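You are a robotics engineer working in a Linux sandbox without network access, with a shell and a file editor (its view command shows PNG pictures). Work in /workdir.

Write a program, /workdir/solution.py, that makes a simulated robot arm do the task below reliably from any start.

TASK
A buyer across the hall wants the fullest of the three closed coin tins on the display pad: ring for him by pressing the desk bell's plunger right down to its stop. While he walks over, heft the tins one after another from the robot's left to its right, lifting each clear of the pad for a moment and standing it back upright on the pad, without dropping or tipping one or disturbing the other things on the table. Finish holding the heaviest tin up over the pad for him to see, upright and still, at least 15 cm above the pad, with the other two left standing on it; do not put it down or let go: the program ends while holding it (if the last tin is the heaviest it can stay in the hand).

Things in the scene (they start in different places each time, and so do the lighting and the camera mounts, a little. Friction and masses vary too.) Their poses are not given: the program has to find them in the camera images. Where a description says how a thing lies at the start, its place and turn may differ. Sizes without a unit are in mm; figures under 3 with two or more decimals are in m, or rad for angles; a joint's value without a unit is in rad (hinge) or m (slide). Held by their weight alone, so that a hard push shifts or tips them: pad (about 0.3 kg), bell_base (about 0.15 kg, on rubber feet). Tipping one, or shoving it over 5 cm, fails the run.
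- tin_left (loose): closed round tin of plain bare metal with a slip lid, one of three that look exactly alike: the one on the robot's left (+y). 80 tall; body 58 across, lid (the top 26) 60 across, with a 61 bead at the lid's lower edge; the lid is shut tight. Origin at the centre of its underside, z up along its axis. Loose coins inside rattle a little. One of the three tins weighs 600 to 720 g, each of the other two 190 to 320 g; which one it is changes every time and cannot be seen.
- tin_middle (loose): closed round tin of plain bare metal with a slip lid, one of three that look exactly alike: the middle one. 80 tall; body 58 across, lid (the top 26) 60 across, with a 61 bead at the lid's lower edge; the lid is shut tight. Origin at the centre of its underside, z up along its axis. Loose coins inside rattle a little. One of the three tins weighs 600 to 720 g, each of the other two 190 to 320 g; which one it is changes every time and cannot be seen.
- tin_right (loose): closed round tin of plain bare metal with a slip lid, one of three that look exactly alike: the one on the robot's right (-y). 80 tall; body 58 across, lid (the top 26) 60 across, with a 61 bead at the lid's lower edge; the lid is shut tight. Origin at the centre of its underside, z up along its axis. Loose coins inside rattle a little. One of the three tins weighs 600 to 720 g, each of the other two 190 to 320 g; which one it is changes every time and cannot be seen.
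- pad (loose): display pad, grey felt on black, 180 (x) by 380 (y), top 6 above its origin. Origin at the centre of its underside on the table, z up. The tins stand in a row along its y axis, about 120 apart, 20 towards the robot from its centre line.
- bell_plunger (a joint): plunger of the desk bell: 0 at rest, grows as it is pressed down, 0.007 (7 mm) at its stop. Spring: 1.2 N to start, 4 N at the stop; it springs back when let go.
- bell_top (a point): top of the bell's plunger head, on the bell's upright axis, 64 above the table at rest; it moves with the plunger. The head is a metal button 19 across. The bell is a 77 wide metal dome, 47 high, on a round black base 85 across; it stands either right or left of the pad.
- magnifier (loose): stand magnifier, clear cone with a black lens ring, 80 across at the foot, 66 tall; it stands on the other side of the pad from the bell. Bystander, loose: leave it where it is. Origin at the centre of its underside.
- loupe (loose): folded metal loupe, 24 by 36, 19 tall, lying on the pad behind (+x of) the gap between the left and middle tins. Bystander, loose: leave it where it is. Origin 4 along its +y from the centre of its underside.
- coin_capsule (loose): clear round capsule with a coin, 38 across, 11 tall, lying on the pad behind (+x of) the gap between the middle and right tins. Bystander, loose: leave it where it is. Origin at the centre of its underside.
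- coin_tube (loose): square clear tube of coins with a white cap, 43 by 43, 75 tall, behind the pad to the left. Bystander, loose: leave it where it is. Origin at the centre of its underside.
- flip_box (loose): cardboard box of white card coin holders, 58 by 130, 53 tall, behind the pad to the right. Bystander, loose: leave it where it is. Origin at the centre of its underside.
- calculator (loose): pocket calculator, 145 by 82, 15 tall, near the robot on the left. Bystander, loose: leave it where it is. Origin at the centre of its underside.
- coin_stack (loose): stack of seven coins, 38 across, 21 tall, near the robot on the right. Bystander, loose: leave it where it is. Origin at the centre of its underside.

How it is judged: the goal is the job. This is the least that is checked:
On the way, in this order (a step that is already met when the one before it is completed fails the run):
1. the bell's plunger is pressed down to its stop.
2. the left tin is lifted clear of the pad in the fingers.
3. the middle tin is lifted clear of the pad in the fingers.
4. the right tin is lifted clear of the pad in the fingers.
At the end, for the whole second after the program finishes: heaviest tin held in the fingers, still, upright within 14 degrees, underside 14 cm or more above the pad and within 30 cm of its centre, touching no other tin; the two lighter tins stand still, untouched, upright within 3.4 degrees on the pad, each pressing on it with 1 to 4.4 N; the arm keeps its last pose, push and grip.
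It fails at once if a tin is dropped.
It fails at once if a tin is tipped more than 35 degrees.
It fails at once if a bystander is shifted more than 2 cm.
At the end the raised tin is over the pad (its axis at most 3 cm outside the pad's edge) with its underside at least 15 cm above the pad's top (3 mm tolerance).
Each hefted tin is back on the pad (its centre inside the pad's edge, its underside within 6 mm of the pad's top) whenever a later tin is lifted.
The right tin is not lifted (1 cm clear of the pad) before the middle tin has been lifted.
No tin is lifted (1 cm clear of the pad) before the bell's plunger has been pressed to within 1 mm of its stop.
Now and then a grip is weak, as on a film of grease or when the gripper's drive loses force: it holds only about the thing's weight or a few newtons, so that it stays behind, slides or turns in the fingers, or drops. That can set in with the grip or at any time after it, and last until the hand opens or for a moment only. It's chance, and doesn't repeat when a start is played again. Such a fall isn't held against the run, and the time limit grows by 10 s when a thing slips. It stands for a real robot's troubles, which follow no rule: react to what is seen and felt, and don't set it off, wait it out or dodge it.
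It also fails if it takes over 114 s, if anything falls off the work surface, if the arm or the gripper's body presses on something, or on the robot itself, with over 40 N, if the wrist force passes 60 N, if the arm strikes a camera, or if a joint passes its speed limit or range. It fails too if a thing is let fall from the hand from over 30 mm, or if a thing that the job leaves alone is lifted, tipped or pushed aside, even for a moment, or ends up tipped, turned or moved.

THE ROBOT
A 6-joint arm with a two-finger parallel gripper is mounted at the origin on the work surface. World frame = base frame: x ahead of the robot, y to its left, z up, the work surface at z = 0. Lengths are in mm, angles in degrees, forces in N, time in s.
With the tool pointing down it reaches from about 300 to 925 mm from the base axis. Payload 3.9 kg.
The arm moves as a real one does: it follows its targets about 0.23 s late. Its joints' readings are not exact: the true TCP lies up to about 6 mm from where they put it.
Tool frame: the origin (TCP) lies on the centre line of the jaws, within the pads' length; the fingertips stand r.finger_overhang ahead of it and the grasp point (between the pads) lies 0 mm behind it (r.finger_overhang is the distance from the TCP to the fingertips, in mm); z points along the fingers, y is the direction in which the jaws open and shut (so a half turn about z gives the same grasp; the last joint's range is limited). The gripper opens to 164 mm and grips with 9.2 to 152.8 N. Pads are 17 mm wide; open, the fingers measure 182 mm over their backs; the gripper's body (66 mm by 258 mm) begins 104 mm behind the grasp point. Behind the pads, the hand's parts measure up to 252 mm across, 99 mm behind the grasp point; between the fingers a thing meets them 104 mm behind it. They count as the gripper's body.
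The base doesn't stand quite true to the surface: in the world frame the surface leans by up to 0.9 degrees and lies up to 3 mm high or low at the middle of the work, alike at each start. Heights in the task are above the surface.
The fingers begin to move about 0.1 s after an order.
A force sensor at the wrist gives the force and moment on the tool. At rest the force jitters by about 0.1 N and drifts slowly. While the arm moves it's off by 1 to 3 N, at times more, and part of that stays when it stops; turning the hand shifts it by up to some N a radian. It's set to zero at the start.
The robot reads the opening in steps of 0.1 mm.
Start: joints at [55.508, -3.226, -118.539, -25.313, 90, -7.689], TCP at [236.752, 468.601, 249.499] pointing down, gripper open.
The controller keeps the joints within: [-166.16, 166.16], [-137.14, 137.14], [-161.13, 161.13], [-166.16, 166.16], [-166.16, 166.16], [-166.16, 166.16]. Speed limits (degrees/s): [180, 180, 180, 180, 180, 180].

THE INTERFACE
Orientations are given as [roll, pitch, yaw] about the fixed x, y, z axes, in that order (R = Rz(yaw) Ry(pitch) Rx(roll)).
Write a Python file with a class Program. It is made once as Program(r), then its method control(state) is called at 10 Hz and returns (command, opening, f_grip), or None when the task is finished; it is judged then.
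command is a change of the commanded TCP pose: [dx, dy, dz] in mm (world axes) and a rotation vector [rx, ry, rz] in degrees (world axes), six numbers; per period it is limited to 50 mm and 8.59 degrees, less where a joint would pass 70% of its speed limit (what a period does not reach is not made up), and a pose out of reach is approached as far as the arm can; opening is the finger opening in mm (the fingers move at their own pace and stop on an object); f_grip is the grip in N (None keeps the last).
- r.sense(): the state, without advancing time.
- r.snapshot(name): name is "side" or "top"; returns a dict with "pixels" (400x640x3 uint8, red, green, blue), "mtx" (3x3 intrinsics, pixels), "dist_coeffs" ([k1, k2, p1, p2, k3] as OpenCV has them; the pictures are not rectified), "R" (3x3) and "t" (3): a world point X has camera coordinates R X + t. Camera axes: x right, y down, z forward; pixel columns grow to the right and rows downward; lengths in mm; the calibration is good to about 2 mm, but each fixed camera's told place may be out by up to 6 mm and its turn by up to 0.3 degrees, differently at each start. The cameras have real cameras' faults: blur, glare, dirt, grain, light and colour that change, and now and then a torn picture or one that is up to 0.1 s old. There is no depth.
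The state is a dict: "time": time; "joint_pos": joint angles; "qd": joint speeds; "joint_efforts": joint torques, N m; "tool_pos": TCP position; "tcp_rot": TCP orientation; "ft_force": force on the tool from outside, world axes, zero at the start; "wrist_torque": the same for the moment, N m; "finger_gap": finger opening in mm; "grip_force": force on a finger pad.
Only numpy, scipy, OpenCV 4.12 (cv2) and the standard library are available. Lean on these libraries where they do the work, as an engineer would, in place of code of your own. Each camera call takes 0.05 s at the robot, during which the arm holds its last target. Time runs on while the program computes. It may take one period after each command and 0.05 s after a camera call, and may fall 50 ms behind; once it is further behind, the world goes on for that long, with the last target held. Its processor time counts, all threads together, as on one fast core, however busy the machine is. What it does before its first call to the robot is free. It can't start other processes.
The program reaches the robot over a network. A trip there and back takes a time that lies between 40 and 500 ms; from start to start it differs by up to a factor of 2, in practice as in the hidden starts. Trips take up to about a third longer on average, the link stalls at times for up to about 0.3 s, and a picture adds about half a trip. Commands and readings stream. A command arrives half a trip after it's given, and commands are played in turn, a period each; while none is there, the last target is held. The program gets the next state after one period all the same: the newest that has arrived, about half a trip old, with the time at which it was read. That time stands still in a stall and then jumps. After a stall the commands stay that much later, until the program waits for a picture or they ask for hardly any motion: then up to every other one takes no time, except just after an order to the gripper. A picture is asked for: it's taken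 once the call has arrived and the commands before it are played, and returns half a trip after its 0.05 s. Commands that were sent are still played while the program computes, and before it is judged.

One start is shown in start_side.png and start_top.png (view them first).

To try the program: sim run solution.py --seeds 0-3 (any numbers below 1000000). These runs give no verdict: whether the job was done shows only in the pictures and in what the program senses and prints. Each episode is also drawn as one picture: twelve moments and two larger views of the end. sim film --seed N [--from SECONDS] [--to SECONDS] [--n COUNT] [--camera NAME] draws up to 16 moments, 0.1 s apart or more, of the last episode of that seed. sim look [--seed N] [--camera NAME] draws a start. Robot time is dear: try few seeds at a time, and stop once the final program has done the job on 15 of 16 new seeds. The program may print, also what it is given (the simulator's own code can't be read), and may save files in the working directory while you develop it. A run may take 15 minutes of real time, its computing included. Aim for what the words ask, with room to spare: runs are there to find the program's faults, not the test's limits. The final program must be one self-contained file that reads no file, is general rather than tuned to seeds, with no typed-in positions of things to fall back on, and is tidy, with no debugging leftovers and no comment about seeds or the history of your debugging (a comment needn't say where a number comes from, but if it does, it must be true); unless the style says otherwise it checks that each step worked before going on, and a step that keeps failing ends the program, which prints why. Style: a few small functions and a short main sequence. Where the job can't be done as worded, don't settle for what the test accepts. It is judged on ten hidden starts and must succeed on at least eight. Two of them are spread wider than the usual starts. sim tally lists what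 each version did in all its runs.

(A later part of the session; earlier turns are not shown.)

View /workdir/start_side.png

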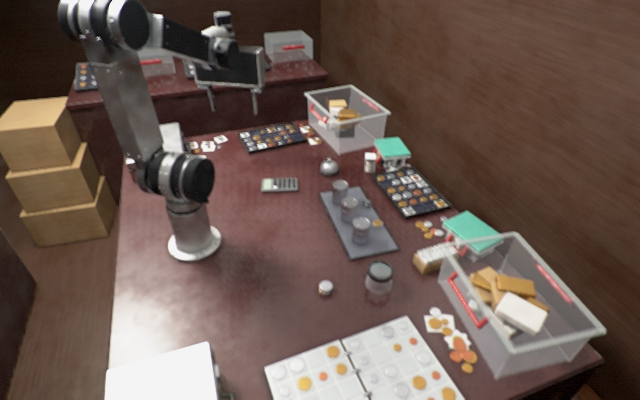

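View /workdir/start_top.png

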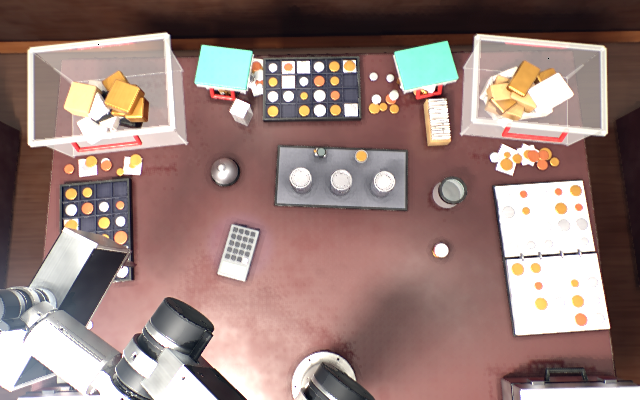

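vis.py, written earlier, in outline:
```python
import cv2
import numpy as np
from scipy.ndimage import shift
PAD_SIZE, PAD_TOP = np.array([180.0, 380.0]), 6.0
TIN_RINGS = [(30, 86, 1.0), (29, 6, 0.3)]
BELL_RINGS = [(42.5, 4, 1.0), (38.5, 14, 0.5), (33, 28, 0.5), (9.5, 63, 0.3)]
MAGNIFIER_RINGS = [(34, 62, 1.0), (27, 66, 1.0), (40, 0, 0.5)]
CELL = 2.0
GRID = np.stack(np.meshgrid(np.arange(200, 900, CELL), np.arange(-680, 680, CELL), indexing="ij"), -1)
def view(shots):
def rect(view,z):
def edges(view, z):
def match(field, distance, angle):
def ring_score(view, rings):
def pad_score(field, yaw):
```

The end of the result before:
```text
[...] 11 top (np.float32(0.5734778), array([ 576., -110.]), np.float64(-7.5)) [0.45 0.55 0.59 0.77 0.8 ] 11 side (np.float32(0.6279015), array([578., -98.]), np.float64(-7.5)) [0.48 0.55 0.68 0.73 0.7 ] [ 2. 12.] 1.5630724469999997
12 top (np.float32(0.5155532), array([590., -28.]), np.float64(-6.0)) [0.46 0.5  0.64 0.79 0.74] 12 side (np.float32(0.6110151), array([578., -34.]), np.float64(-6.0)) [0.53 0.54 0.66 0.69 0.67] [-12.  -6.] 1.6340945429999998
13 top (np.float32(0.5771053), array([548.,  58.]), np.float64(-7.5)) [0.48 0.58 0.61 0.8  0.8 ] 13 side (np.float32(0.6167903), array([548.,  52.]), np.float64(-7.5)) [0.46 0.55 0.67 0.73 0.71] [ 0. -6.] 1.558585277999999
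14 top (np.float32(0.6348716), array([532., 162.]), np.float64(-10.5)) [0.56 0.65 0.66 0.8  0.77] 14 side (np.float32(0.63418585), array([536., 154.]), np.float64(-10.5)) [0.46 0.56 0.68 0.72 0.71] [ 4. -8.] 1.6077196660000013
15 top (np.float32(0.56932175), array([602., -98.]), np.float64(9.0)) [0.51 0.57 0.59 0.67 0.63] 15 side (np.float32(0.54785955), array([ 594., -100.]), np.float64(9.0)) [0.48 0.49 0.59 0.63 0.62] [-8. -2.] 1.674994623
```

```bash
cd /workdir; sed -i 's/^INSET=3/INSET=6/' vis.py; cat > t2.py <<'E'
import pickle,glob,time,vis
from vis import *
np.set_printoptions(precision=2,suppress=True,linewidth=200)
fs=sorted(glob.glob('d/p*.pkl'))
pads=[]
for n,f in enumerate(fs):
    d=pickle.load(open(f,'rb'))
    V=[view(d[c]) for c in('top','side')]; F=[edges(v,6) for v in V]
    best=max(([(*peak(pad_score(f,np.radians(a))),a) for f in F] for a in np.arange(-15,15,1.)),key=lambda q:q[0][1]+q[1][1])
    pads.append(best)
pickle.dump(pads,open('pads.pkl','wb'))
E
python3 t2.py; cat > t3.py <<'E'
import pickle,glob,time,vis
from vis import *
np.set_printoptions(precision=1,suppress=True,linewidth=200)
fs=sorted(glob.glob('d/p*.pkl'))
pads=pickle.load(open('pads.pkl','rb'))
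ims=[]
for n,f in enumerate(fs):
    d=pickle.load(open(f,'rb'))
    V=[view(d[c]) for c in('top','side')]
    P=pads[n]; c=(P[0][0]+P[1][0])/2; a=np.radians(P[0][2]); R=np.array([[np.cos(a),-np.sin(a)],[np.sin(a),np.cos(a)]])
    for v,p in zip(V,P): v['t']=v['t']+v['R']@np.r_[p[0]-c,0]
    L=(GRID-c)@R
    print(n,c,P[0][2],P[0][0]-P[1][0],'%.2f %.2f'%(P[0][1],P[1][1]))
    S=[ring_score(v,TIN_RINGS) for v in V]
    for k in (120,0,-120):
        m=np.hypot(L[...,0]+20,L[...,1]-k)<40
        q=[peak(s,m) for s in (S[0]+S[1],*S)]
        print('   tin',(q[0][0]-c)@R,q[1][0]-q[0][0],q[2][0]-q[0][0],'%.2f %.2f %.2f'%tuple(x[1] for x in q))
    B=[ring_score(v,BELL_RINGS) for v in V];M=[ring_score(v,MAGNIFIER_RINGS) for v in V]
    im=[rect(v,30).clip(0,255).astype('u1')[:,:,::-1].copy() for v in V]
    for sg in (1,-1):
        m=(abs(GRID[...,0]-530)<150)&(L[...,1]*sg>220)&(abs(GRID[...,1])<500)
        o=''
        for nm,S in(('B',B),('M',M)):
            q=[peak(s,m) for s in (S[0]+S[1],*S)]
            o+=' %s %s %s %s %.2f %.2f %.2f |'%(nm,q[0][0],q[1][0]-q[0][0],q[2][0]-q[0][0],*[x[1] for x in q])
            for i in im: cv2.circle(i,tuple(((q[0][0]-GRID[0,0])/CELL).astype(int)[::-1].tolist()),26 if nm=='B' else 30,(0,255,0) if nm=='B' else (255,0,0))
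        print('  ',sg,o)
    ims.append(im[0][60:280,60:-60][::-1,::-1])
cv2.imwrite('v.png',np.vstack([np.hstack(ims[i:i+4]) for i in range(0,16,4)]))
E
python3 t3.py
```

View /workdir/v.png

```text
0 [467.  77.] -11.0 [6. 2.] 0.78 0.67
   tin [-11.9 129.1] [0. 2.] [-2. -8.] 0.81 0.45 0.49
   tin [-19.2   9.5] [0. 0.] [-2. -4.] 0.89 0.61 0.35
   tin [ -12.5 -129.8] [-2.  2.] [ 0. -2.] 1.22 0.61 0.64
   1  B [520. 396.] [0. 0.] [18. 60.] 0.54 0.44 0.29 | M [510. 380.] [2. 6.] [ 0. -4.] 0.86 0.46 0.48 |
   -1  B [ 464. -316.] [0. 0.] [ 8. 12.] 0.66 0.36 0.34 | M [ 452. -336.] [-6. 28.] [-2.  0.] 0.56 0.34 0.46 |
1 [551.  -3.] 10.0 [-2. 14.] 0.78 0.67
   tin [-25.  117.1] [0. 0.] [0. 0.] 1.09 0.53 0.56
   tin [-19.3 -11.8] [0. 0.] [2. 0.] 0.89 0.59 0.32
   tin [ -23.3 -114.7] [0. 0.] [0. 2.] 1.10 0.57 0.54
   1  B [446. 256.] [ 0. -4.] [ 2. 12.] 0.69 0.40 0.33 | M [432. 242.] [0. 2.] [ -8. -40.] 0.47 0.46 0.36 |
   -1  B [ 502. -398.] [  6. -10.] [18. 34.] 0.48 0.41 0.39 | M [ 500. -396.] [0. 2.] [0. 0.] 1.11 0.51 0.61 |
2 [545. -20.] -9.0 [-6. -4.] 0.79 0.42
   tin [-16.7 124.9] [0. 0.] [-2. -4.] 0.95 0.51 0.45
   tin [-24.    4.3] [0. 0.] [-2. -4.] 0.97 0.56 0.43
   tin [ -23. -117.] [2. 0.] [0. 0.] 1.08 0.53 0.57
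   1  B [506. 392.] [ 2. -2.] [12. 54.] 0.42 0.43 0.33 | M [492. 366.] [4. 8.] [180. -46.] 0.78 0.42 0.42 |
   -1  B [ 558. -338.] [0. 2.] [2. 0.] 0.50 0.24 0.26 | M [ 550. -362.] [-6. 40.] [0. 0.] 0.37 0.30 0.34 |
3 [534.  89.] -10.0 [-4.  6.] 0.75 0.65
   tin [-16.4 115.9] [0. 0.] [ 0. -2.] 0.70 0.43 0.27
   tin [-10.4   1.2] [0. 0.] [ 0. -4.] 0.82 0.57 0.25
   tin [ -18.5 -113.9] [-2.  0.] [0. 0.] 0.94 0.53 0.42
   1  B [398. 430.] [0. 0.] [10.  8.] 0.49 0.35 0.16 | M [396. 418.] [  0. -14.] [-12. -56.] 0.28 0.33 0.29 |
   -1  B [ 516. -388.] [0. 0.] [16. 38.] 0.41 0.44 0.34 | M [ 510. -382.] [0. 4.] [0. 0.] 0.92 0.48 0.48 |
4 [585.  10.] -5.0 [-2. -4.] 0.78 0.69
   tin [-29.4 117.9] [2. 0.] [0. 0.] 0.91 0.41 0.53
   tin [-27.9   9.6] [0. 0.] [ 0. -2.] 0.77 0.47 0.31
   tin [ -21.5 -110.3] [2. 0.] [ 0. -2.] 0.89 0.52 0.37
   1  B [450. 322.] [ 4. -2.] [-2. -2.] 0.61 0.40 0.26 | M [664. 342.] [-210.  -28.] [-2.  4.] 0.45 0.36 0.37 |
   -1  B [ 466. -374.] [-10.  58.] [  2. 100.] 0.53 0.45 0.39 | M [ 450. -312.] [4. 6.] [0. 0.] 0.98 0.49 0.52 |
5 [ 584. -120.] 2.0 [-8. 12.] 0.81 0.40
   tin [-27.7 123. ] [ 2. -2.] [-4.  4.] 0.70 0.46 0.48
   tin [-24.    0.8] [12. -6.] [ 2. -2.] 0.56 0.44 0.38
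   tin [ -27.8 -107.1] [  8. -10.] [ 0. -2.] 0.56 0.41 0.44
   1  B [516. 370.] [4. 0.] [  80. -268.] 0.61 0.47 0.25 | M [506. 360.] [0. 0.] [68. 74.] 0.46 0.40 0.34 |
   -1  B [ 412. -376.] [-2.  0.] [106.  32.] 0.41 0.44 0.21 | M [ 404. -364.] [ 4. -2.] [-4.  0.] 0.79 0.48 0.37 |
6 [464. -28.] -3.0 [-4. -8.] 0.78 0.72
   tin [-10.5 123.6] [0. 0.] [0. 0.] 1.06 0.53 0.53
   tin [-15.7  -6.8] [0. 0.] [ 0. -2.] 0.93 0.58 0.36
   tin [ -28.3 -109.6] [0. 0.] [-2.  0.] 1.13 0.58 0.56
   1  B [516. 296.] [ 2. -2.] [ 8. 20.] 0.58 0.31 0.28 | M [496. 286.] [  4. -10.] [ -4. -54.] 0.38 0.38 0.36 |
   -1  B [ 482. -372.] [0. 0.] [10. 42.] 0.38 0.41 0.37 | M [ 474. -364.] [2. 2.] [ 0. -2.] 0.97 0.44 0.56 |
7 [490. 138.] -6.0 [ 4. -4.] 0.78 0.69
   tin [-21.5 128.5] [0. 0.] [-2.  2.] 0.91 0.55 0.38
   tin [-14.1   0.5] [2. 0.] [ 0. -4.] 0.93 0.53 0.42
   tin [ -23.7 -119.1] [0. 0.] [-2.  0.] 1.00 0.52 0.48
   1  B [410. 444.] [-2.  0.] [ 0. -2.] 0.59 0.39 0.21 | M [572. 436.] [-164.    0.] [-168.  -58.] 0.33 0.37 0.35 |
   -1  B [ 420. -420.] [60. 24.] [80. 72.] 0.52 0.44 0.37 | M [ 474. -388.] [0. 6.] [ 0. -8.] 0.78 0.47 0.38 |
8 [568.   8.] 6.0 [0. 8.] 0.80 0.71
   tin [-13.7 118.1] [0. 0.] [-2.  0.] 1.16 0.63 0.53
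   tin [-28.1   0.9] [ 0. -2.] [2. 0.] 0.99 0.62 0.38
   tin [ -25.3 -126. ] [0. 0.] [-2.  2.] 0.90 0.57 0.34
   1  B [486. 388.] [2. 0.] [18. 68.] 0.56 0.43 0.27 | M [480. 376.] [0. 0.] [ 0. -2.] 1.07 0.49 0.59 |
   -1  B [ 580. -366.] [ 0. -2.] [0. 0.] 0.63 0.38 0.27 | M [ 562. -356.] [10. -6.] [100.  54.] 0.38 0.35 0.26 |
9 [466. -53.] 6.0 [12. -2.] 0.76 0.71
   tin [-14.6 129.2] [0. 0.] [-2. -4.] 1.18 0.60 0.60
   tin [-28.2  -0.1] [0. 0.] [ 0. -2.] 0.98 0.38 0.62
   tin [ -27.9 -112.7] [0. 2.] [ 0. -2.] 1.00 0.42 0.59
   1  B [458. 448.] [0. 0.] [ 6. 30.] 0.59 0.40 0.25 | M [656. 316.] [-202.  122.] [0. 6.] 0.55 0.36 0.39 |
   -1  B [ 500. -382.] [ 4. -8.] [18. 32.] 0.43 0.39 0.37 | M [ 498. -382.] [0. 2.] [ 0. -2.] 0.96 0.44 0.55 |
10 [552.  -1.] -11.0 [-8. -6.] 0.78 0.72
   tin [-27.  128.2] [ 2. -2.] [0. 0.] 0.98 0.42 0.56
   tin [-10.8   3. ] [ 0. -2.] [0. 2.] 0.69 0.33 0.38
   tin [ -14.6 -124.1] [-2.  0.] [ 0. -2.] 0.67 0.31 0.37
   1  B [424. 318.] [0. 0.] [ 0. -2.] 0.76 0.45 0.31 | M [656. 294.] [-236.   10.] [-248.  -38.] 0.50 0.45 0.40 |
   -1  B [ 506. -322.] [ 4. -8.] [18. 38.] 0.35 0.25 0.38 | M [ 504. -322.] [0. 8.] [ 0. -2.] 0.80 0.27 0.58 |
11 [ 576. -102.] -8.0 [-4. -8.] 0.79 0.74
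   tin [-19.8 112.3] [0. 0.] [0. 0.] 1.04 0.56 0.48
   tin [-21.5   9.1] [0. 0.] [0. 0.] 0.96 0.55 0.41
   tin [ -18.4 -113.7] [0. 0.] [ 0. -2.] 1.04 0.55 0.50
   1  B [470. 414.] [0. 0.] [18. 70.] 0.49 0.42 0.35 | M [464. 404.] [0. 0.] [0. 0.] 1.09 0.49 0.60 |
   -1  B [ 420. -374.] [0. 0.] [ 0. -2.] 0.69 0.39 0.31 | M [ 412. -392.] [-4. 26.] [-2. -2.] 0.36 0.31 0.35 |
12 [583. -31.] -6.0 [10.  6.] 0.79 0.69
   tin [-28.6 128.7] [0. 0.] [ 0. -4.] 1.14 0.55 0.64
   tin [-12.1   9.8] [0. 0.] [ 2. -2.] 1.15 0.57 0.61
   tin [ -26.6 -120.4] [0. 0.] [ 0. -2.] 1.23 0.56 0.69
   1  B [502. 364.] [-8. -8.] [14. 52.] 0.38 0.32 0.27 | M [492. 340.] [0. 8.] [ -6. -10.] 0.67 0.35 0.36 |
   -1  B [ 382. -404.] [ 74. -58.] [0. 2.] 0.29 0.14 0.16 | M [ 678. -338.] [ 0. 20.] [0. 0.] 0.29 0.18 0.28 |
13 [549.  52.] -7.0 [6. 4.] 0.79 0.73
   tin [-21.1 114.3] [0. 0.] [-2.  0.] 1.04 0.62 0.43
   tin [-11.9   6.6] [0. 0.] [2. 2.] 0.91 0.59 0.35
   tin [ -28.1 -124.3] [0. 0.] [2. 2.] 1.09 0.57 0.55
   1  B [594. 346.] [0. 0.] [ 6. 18.] 0.46 0.33 0.20 | M [572. 328.] [ 2. -2.] [  4. -46.] 0.28 0.32 0.29 |
   -1  B [ 576. -356.] [0. 0.] [18. 38.] 0.45 0.38 0.37 | M [ 572. -348.] [-2.  0.] [2. 0.] 0.95 0.42 0.57 |
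14 [535. 155.] -10.0 [2. 6.] 0.80 0.72
   tin [-16.7 111.8] [0. 2.] [ 0. -6.] 0.86 0.61 0.33
   tin [-19.    9.9] [0. 0.] [ 0. -4.] 0.99 0.64 0.36
   tin [ -18.2 -109.8] [0. 0.] [2. 0.] 1.07 0.63 0.45
   1  B [446. 446.] [2. 8.] [ -2. -12.] 0.58 0.43 0.23 | M [446. 438.] [-2.  2.] [ 0. -2.] 1.04 0.52 0.54 |
   -1  B [ 442. -418.] [ 0. -2.] [-2.  6.] 0.66 0.40 0.33 | M [ 434. -416.] [-2.  2.] [220.  68.] 0.41 0.36 0.30 |
15 [597. -99.] 8.0 [ 2. 10.] 0.68 0.63
   tin [-18.4 120.7] [0. 0.] [-2.  2.] 1.10 0.55 0.59
   tin [-20.9   1.9] [2. 0.] [0. 2.] 0.88 0.53 0.38
   tin [ -15. -114.] [0. 0.] [0. 2.] 0.76 0.40 0.39
   1  B [528. 404.] [4. 4.] [26. 70.] 0.48 0.42 0.22 | M [526. 396.] [0. 2.] [-2. -2.] 0.88 0.45 0.46 |
   -1  B [ 536. -382.] [ 0. -2.] [-2.  4.] 0.71 0.39 0.36 | M [ 526. -378.] [2. 0.] [ -4. -20.] 0.40 0.39 0.33 |
```

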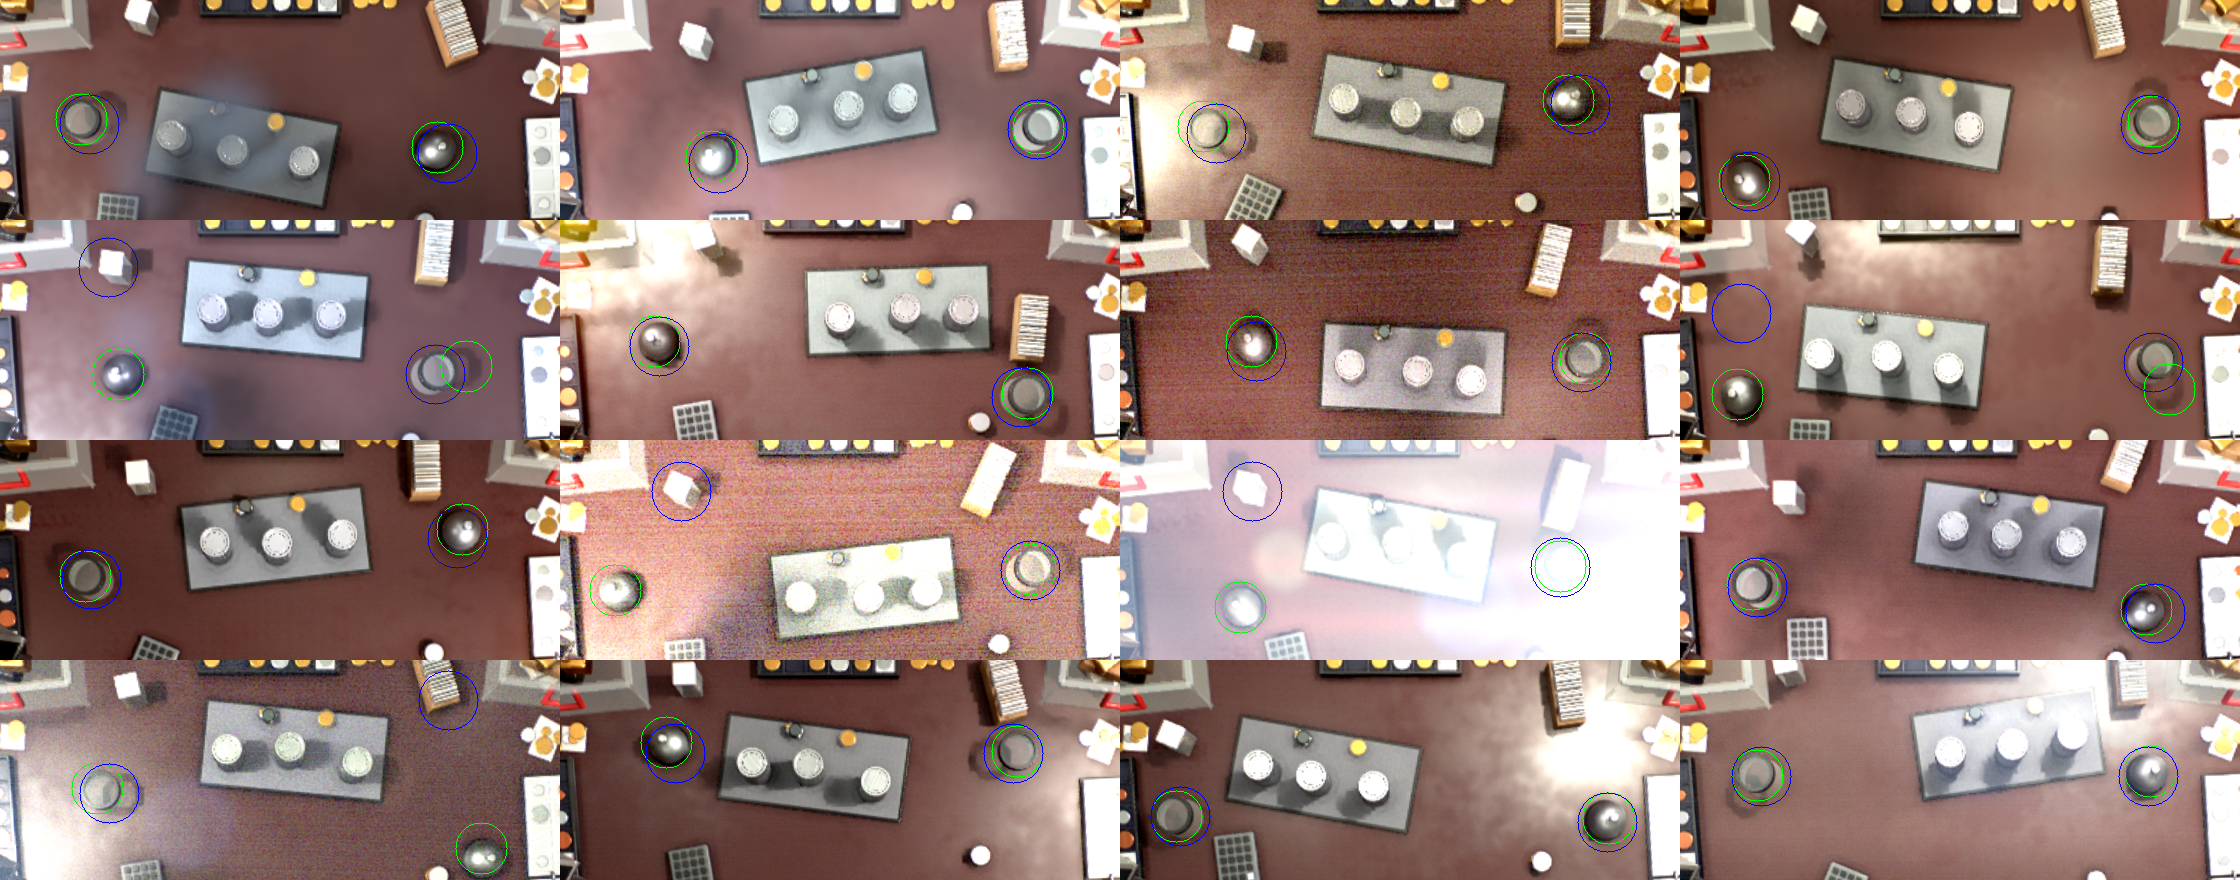

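```bash
cd /workdir; cat > t4.py <<'E'
import pickle,glob,time,vis
from vis import *
fs=sorted(glob.glob('d/p*.pkl'))
pads=pickle.load(open('pads.pkl','rb'))
bells=[(464,-316),(446,256),(558,-338),(398,430),(450,322),(516,370),(516,296),(410,444),(580,-366),(458,448),(424,318),(420,-374),(366,-404),(594,346),(442,-418),(536,-382)]
ims=[]
for n,f in enumerate(fs):
    d=pickle.load(open(f,'rb'))
    V=[view(d[c]) for c in('top','side')]
    P=pads[n]; c=(P[0][0]+P[1][0])/2
    for v,p in zip(V,P): v['t']=v['t']+v['R']@np.r_[p[0]-c,0]
    for v in V:
        def pr(X):
            q=(np.atleast_2d(X)@v['R'].T+v['t'])@v['mtx'].T; return q[:,:2]/q[:,2:]
        u=np.round(pr(np.r_[bells[n],25])[0]).astype(int); h=24;k=5
        im=cv2.resize(v['pixels'][u[1]-h:u[1]+h,u[0]-h:u[0]+h,::-1],None,fx=k,fy=k,interpolation=cv2.INTER_CUBIC).clip(0,255).astype('u1')
        a=np.linspace(0,6.28,24)
        for (r,z,_),col in zip(BELL_RINGS,[(0,255,0),(255,0,0),(0,255,255),(0,0,255)]):
            for q in pr(np.c_[bells[n][0]+r*np.cos(a),bells[n][1]+r*np.sin(a),a*0+z]):
                cv2.circle(im,tuple(((q-u+h+.5)*k).astype(int).tolist()),1,col)
        ims.append(im)
    if n in(2,5): cv2.imwrite('v%d.png'%n,cv2.resize(np.hstack([rect(v,6)[90:260,220:560,::-1][::-1,::-1] for v in V]),None,fx=2.8,fy=2.8))
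cv2.imwrite('v.png',np.vstack([np.hstack(ims[i:i+8]) for i in range(0,32,8)]))
cv2.imwrite('v5.png',np.vstack([cv2.imread('v2.png'),cv2.imread('v5.png')]))
E
python3 t4.py
```

View /workdir/v.png

View /workdir/v5.png

```text
[ WARN:0@0.224] global loadsave.cpp:1063 imwrite_ Unsupported depth image for selected encoder is fallbacked to CV_8U.
```

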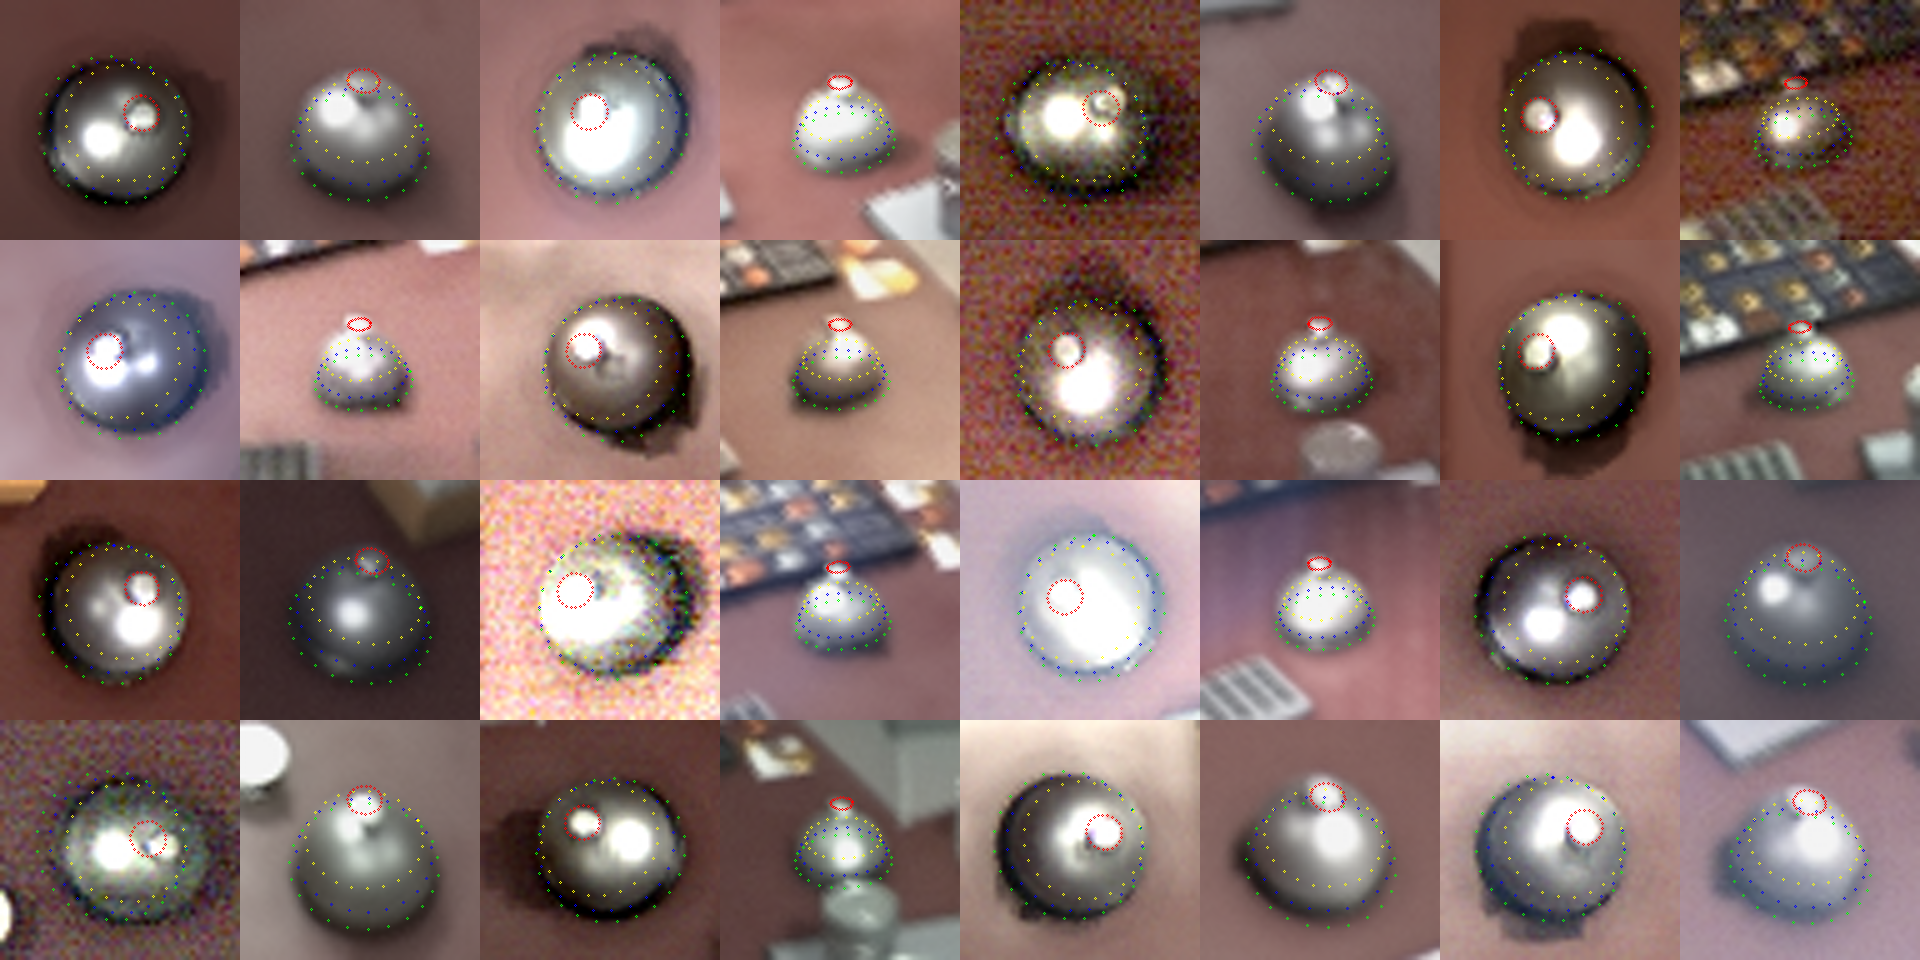

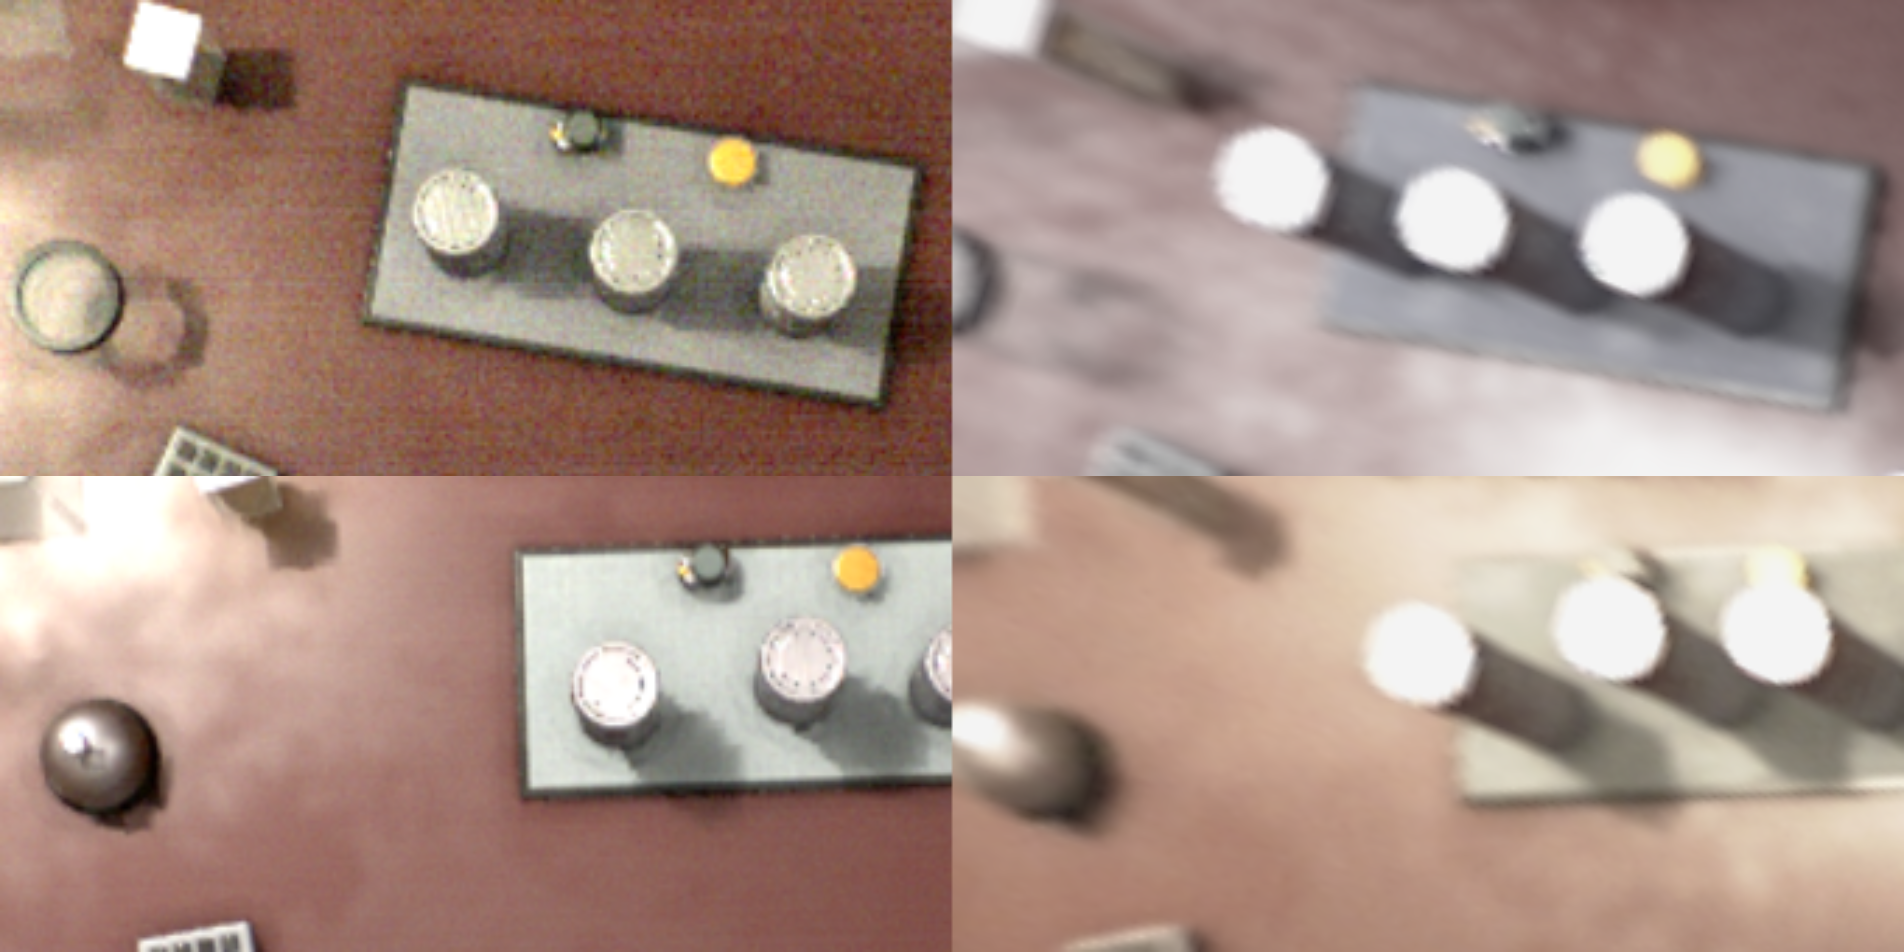

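```bash
cd /workdir; cat > vis.py <<'E'
import cv2
import numpy as np
from scipy.spatial.transform import Rotation

PAD_HALF, PAD_TOP, PAD_BORDER = np.array([90.0, 190.0]), 6.0, 6.5
TIN = [[(30, 86)], [(30, 86), (29, 6)]]
BELL = [[(42.5, 0), (42.5, 5), (38.5, 14), (35, 25), (28, 36), (17, 44)], [(9.5, 63)]]
MAGNIFIER = [[(34, 62)], [(27, 66)], [(40, 0), (34, 62)]]
CELL = 2.0
GRID = np.stack(np.meshgrid(np.arange(200, 900, CELL), np.arange(-680, 680, CELL), indexing="ij"), -1)
CH=2.0;SIG=1.0;EPS=0.02;LOC=0.7;WID=1.5;OFF=40
def view(shots):
    s=dict(shots[0])
    im=np.log(np.mean([x["pixels"] for x in shots],0).astype("f4")+OFF)
    im=cv2.transform(im,np.array([[1/3,1/3,1/3],[CH,-CH*.7,-CH*.3]]))
    s["pixels"]=cv2.undistort(im,s["mtx"],s["dist_coeffs"])
    return s

def edges(view, z):
    x0, y0 = GRID[0, 0]
    to_world = np.array([[0, CELL, x0], [CELL, 0, y0], [0, 0, z], [0, 0, 1]])
    h = view["mtx"] @ np.c_[view["R"], view["t"]] @ to_world
    flat= cv2.warpPerspective(view["pixels"], h, GRID.shape[1::-1], flags=cv2.INTER_LINEAR | cv2.WARP_INVERSE_MAP, borderMode=cv2.BORDER_REPLICATE)
    flat = cv2.GaussianBlur(flat, (0, 0), SIG)
    gx, gy = cv2.Sobel(flat, -1, 0, 1), cv2.Sobel(flat, -1, 1, 0)
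    xx, yy, xy = (p[..., 0] + p[..., 1] for p in (gx * gx, gy * gy, gx * gy))
    norm = xx + yy + LOC*cv2.blur(xx + yy, (21, 21)) + EPS
    return (xx - yy) / norm, 2 * xy / norm

def match(field, distance, angle):
    w = np.exp(-0.5 * (distance / WID) ** 2)
    return sum(cv2.filter2D(f, -1, (w * k(2 * angle) / w.sum()).astype("f4"), borderType=cv2.BORDER_CONSTANT) for f, k in zip(field, (np.cos, np.sin)))

def outline_score(view, rings, near):
    eye = -view["R"].T @ view["t"]
    radius, height = np.array(rings, float).T
    z = height.mean()
    scale = (eye[2] - z) / (eye[2] - height)
    angles = np.linspace(0, 2 * np.pi, 72, endpoint=False)
    normals = np.c_[np.cos(angles), np.sin(angles)]
    reach = (np.outer(normals @ (near - eye[:2]), scale - 1) + radius * scale).max(1)
    beyond = np.mgrid[-110:111:CELL, -110:111:CELL].transpose(1, 2, 0) @ normals.T - reach
    return match(edges(view, z), beyond.max(-1), angles[beyond.argmax(-1)])

def shape_score(view, shape, near):
    w=WTS[id(shape)]
    return sum(k*outline_score(view, rings, near) for k,rings in zip(w,shape))/sum(w)
WTS={id(TIN):(1,.5),id(BELL):(1,.25),id(MAGNIFIER):(1,1,.5)}
def pad_score(field, yaw):
    x, y = np.mgrid[-170:171:CELL, -220:221:CELL]
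    u = abs(x * np.cos(yaw) + y * np.sin(yaw)) - PAD_HALF[0]
    v = abs(y * np.cos(yaw) - x * np.sin(yaw)) - PAD_HALF[1]
    d=np.maximum(u, v)
    return match(field, abs(d+PAD_BORDER/2)-PAD_BORDER/2, yaw + np.pi / 2 * (v > u))
def peak(score, mask=True):
    i=np.unravel_index(np.argmax(np.where(mask,score,-9)),score.shape)
    return GRID[i],score[i]
E
cat > t5.py <<'E'
import pickle,glob,time,vis,sys
from vis import *
cv2.setNumThreads(1)
for a in sys.argv[2:]: k,v=a.split('=');setattr(vis,k,float(v))
np.set_printoptions(precision=2,suppress=True,linewidth=220)
fs=sorted(glob.glob('d/p*.pkl'))
pads=pickle.load(open('pads.pkl','rb'))
bells=[(464,-316),(446,256),(558,-338),(398,430),(450,322),(516,370),(516,296),(410,444),(580,-366),(458,448),(424,318),(420,-374),(366,-404),(594,346),(442,-418),(536,-382)]
out=[]
def marg(S,m,r=12):
    p,s=peak(S,m); return p,s,s-peak(S,m&(np.linalg.norm(GRID-p,axis=-1)>r))[1]
for n,f in enumerate(fs):
    d=pickle.load(open(f,'rb'))
    V=[view(d[c]) for c in('top','side')]; F=[edges(v,6) for v in V]
    P=max(([(*peak(pad_score(f,np.radians(a))),a) for f in F] for a in pads[n][0][2]+np.arange(-1,2)),key=lambda q:q[0][1]+q[1][1])
    c=(P[0][0]+P[1][0])/2; a=np.radians(P[0][2]); R=np.array([[np.cos(a),-np.sin(a)],[np.sin(a),np.cos(a)]])
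    for v,p in zip(V,P): v['t']=v['t']+v['R']@np.r_[p[0]-c,0]
    L=(GRID-c)@R; T=[]
    for k in (120,0,-120):
        m=np.hypot(L[...,0]+20,L[...,1]-k)<40
        T.append(marg(sum(shape_score(v,TIN,c+R@[-20,k]) for v in V),m))
    sg=np.sign(bells[n][1]); q={}
    for s in(sg,-sg):
        m=(abs(GRID[...,0]-500)<220)&(L[...,1]*s>220)&(abs(GRID[...,1])<540)
        for nm,sh in(('B',BELL),('M',MAGNIFIER)):
            q[nm,s]=marg(sum(shape_score(v,sh,np.array([500,380*s])) for v in V),m)
    row=[P[0][1],P[1][1],min(t[1] for t in T),min(t[2] for t in T),q['B',sg][1],q['B',sg][2],q['B',sg][1]-q['B',-sg][1],q['M',-sg][1]-q['M',sg][1],-np.linalg.norm(q['B',sg][0]-bells[n])]
    out.append(row)
    if sys.argv[1]=='v':print(n,np.array(row),P[0][0]-P[1][0],q['B',sg][0]-bells[n])
print(sys.argv[2:],np.mean(out,0),np.min(out,0))
E
python3 t5.py v; printf '%s\n' CH=0 CH=1 CH=3 SIG=1.4 SIG=0.7 EPS=0.005 EPS=0.08 LOC=0.2 LOC=1.5 WID=2.2 | OMP_NUM_THREADS=1 OPENBLAS_NUM_THREADS=1 xargs -P4 -n1 python3 t5.py q
```

```text
0 [ 0.69  0.62  0.93  0.29  1.    0.4   0.27  0.32 -2.  ] [8. 4.] [ 0. -2.]
1 [ 0.74  0.61  0.94  0.55  1.12  0.37  0.44  0.67 -2.  ] [-2. 14.] [2. 0.]
2 [ 0.65  0.45  0.94  0.37  0.89  0.42  0.42  0.27 -7.21] [-4. -6.] [ 4. -6.]
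3 [ 0.72  0.53  0.82  0.32  0.84  0.36  0.24  0.57 -0.  ] [-4.  6.] [0. 0.]
4 [ 0.73  0.62  0.87  0.47  1.01  0.41  0.31  0.66 -2.  ] [-2. -4.] [2. 0.]
5 [ 0.73  0.33  0.88  0.37  1.04  0.48  0.55  0.41 -2.  ] [-2.  6.] [0. 2.]
6 [ 0.6   0.65  0.98  0.55  0.89  0.32  0.36  0.55 -2.  ] [-4. -8.] [0. 2.]
7 [ 0.71  0.63  0.97  0.46  1.1   0.45  0.63  0.59 -0.  ] [ 4. -4.] [0. 0.]
8 [ 0.72  0.64  0.9   0.49  1.11  0.56  0.27  0.66 -0.  ] [2. 8.] [0. 0.]
9 [ 0.54  0.62  0.9   0.53  0.93  0.36  0.39  0.48 -4.  ] [12.  0.] [ 0. -4.]
10 [ 0.66  0.66  0.6   0.35  1.08  0.39  0.67  0.22 -2.  ] [-8. -6.] [0. 2.]
11 [ 0.72  0.61  0.96  0.63  1.17  0.66  0.46  0.73 -0.  ] [-4. -8.] [0. 0.]
12 [ 0.61  0.61  1.13  0.54  0.96  0.5   0.52  0.28 -8.  ] [10.  6.] [ 0. -8.]
13 [ 0.71  0.65  0.93  0.61  0.87  0.24  0.4   0.45 -2.  ] [6. 6.] [-2.  0.]
14 [ 0.73  0.62  0.94  0.6   0.9   0.19  0.14  0.57 -0.  ] [2. 8.] [0. 0.]
15 [ 0.58  0.56  0.68  0.43  1.03  0.42  0.32  0.38 -2.83] [ 4. 10.] [-2.  2.]
[] [ 0.68  0.59  0.9   0.47  1.    0.41  0.4   0.49 -2.25] [ 0.54  0.33  0.6   0.29  0.84  0.19  0.14  0.22 -8.  ]
['SIG=1.4'] [ 0.68  0.59  0.9   0.45  1.    0.39  0.38  0.48 -2.  ] [ 0.56  0.31  0.56  0.29  0.85  0.2   0.15  0.16 -8.  ]
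['CH=1'] [ 0.62  0.54  0.88  0.47  0.88  0.35  0.33  0.47 -1.96] [ 0.52  0.3   0.57  0.26  0.71  0.18  0.17  0.16 -8.  ]
['CH=0'] [ 0.52  0.49  0.84  0.43  0.74  0.26  0.25  0.42 -2.49] [  0.45   0.28   0.53   0.23   0.54   0.07   0.01   0.14 -11.31]
['CH=3'] [ 0.68  0.6   0.89  0.47  1.03  0.42  0.4   0.46 -2.41] [ 0.51  0.36  0.62  0.31  0.88  0.21  0.15  0.23 -8.  ]
['SIG=0.7'] [ 0.67  0.59  0.88  0.48  0.98  0.42  0.41  0.47 -2.25] [ 0.48  0.34  0.63  0.28  0.83  0.18  0.13  0.25 -8.  ]
['EPS=0.005'] [ 0.69  0.61  0.95  0.49  1.02  0.41  0.39  0.51 -2.25] [ 0.55  0.38  0.72  0.3   0.85  0.2   0.13  0.3  -8.  ]
['EPS=0.08'] [ 0.65  0.52  0.76  0.42  0.91  0.39  0.37  0.43 -2.36] [ 0.5   0.25  0.4   0.24  0.8   0.18  0.14  0.12 -8.  ]
['LOC=0.2'] [ 0.8   0.71  1.07  0.54  1.21  0.44  0.48  0.6  -2.  ] [ 0.66  0.41  0.69  0.34  1.05  0.24  0.22  0.26 -8.  ]
['LOC=1.5'] [ 0.55  0.47  0.73  0.4   0.78  0.34  0.31  0.37 -2.3 ] [ 0.43  0.26  0.51  0.24  0.65  0.15  0.09  0.17 -8.  ]
['WID=2.2'] [ 0.65  0.57  0.84  0.42  0.95  0.38  0.39  0.48 -1.88] [ 0.51  0.32  0.56  0.26  0.8   0.18  0.15  0.23 -7.21]
```

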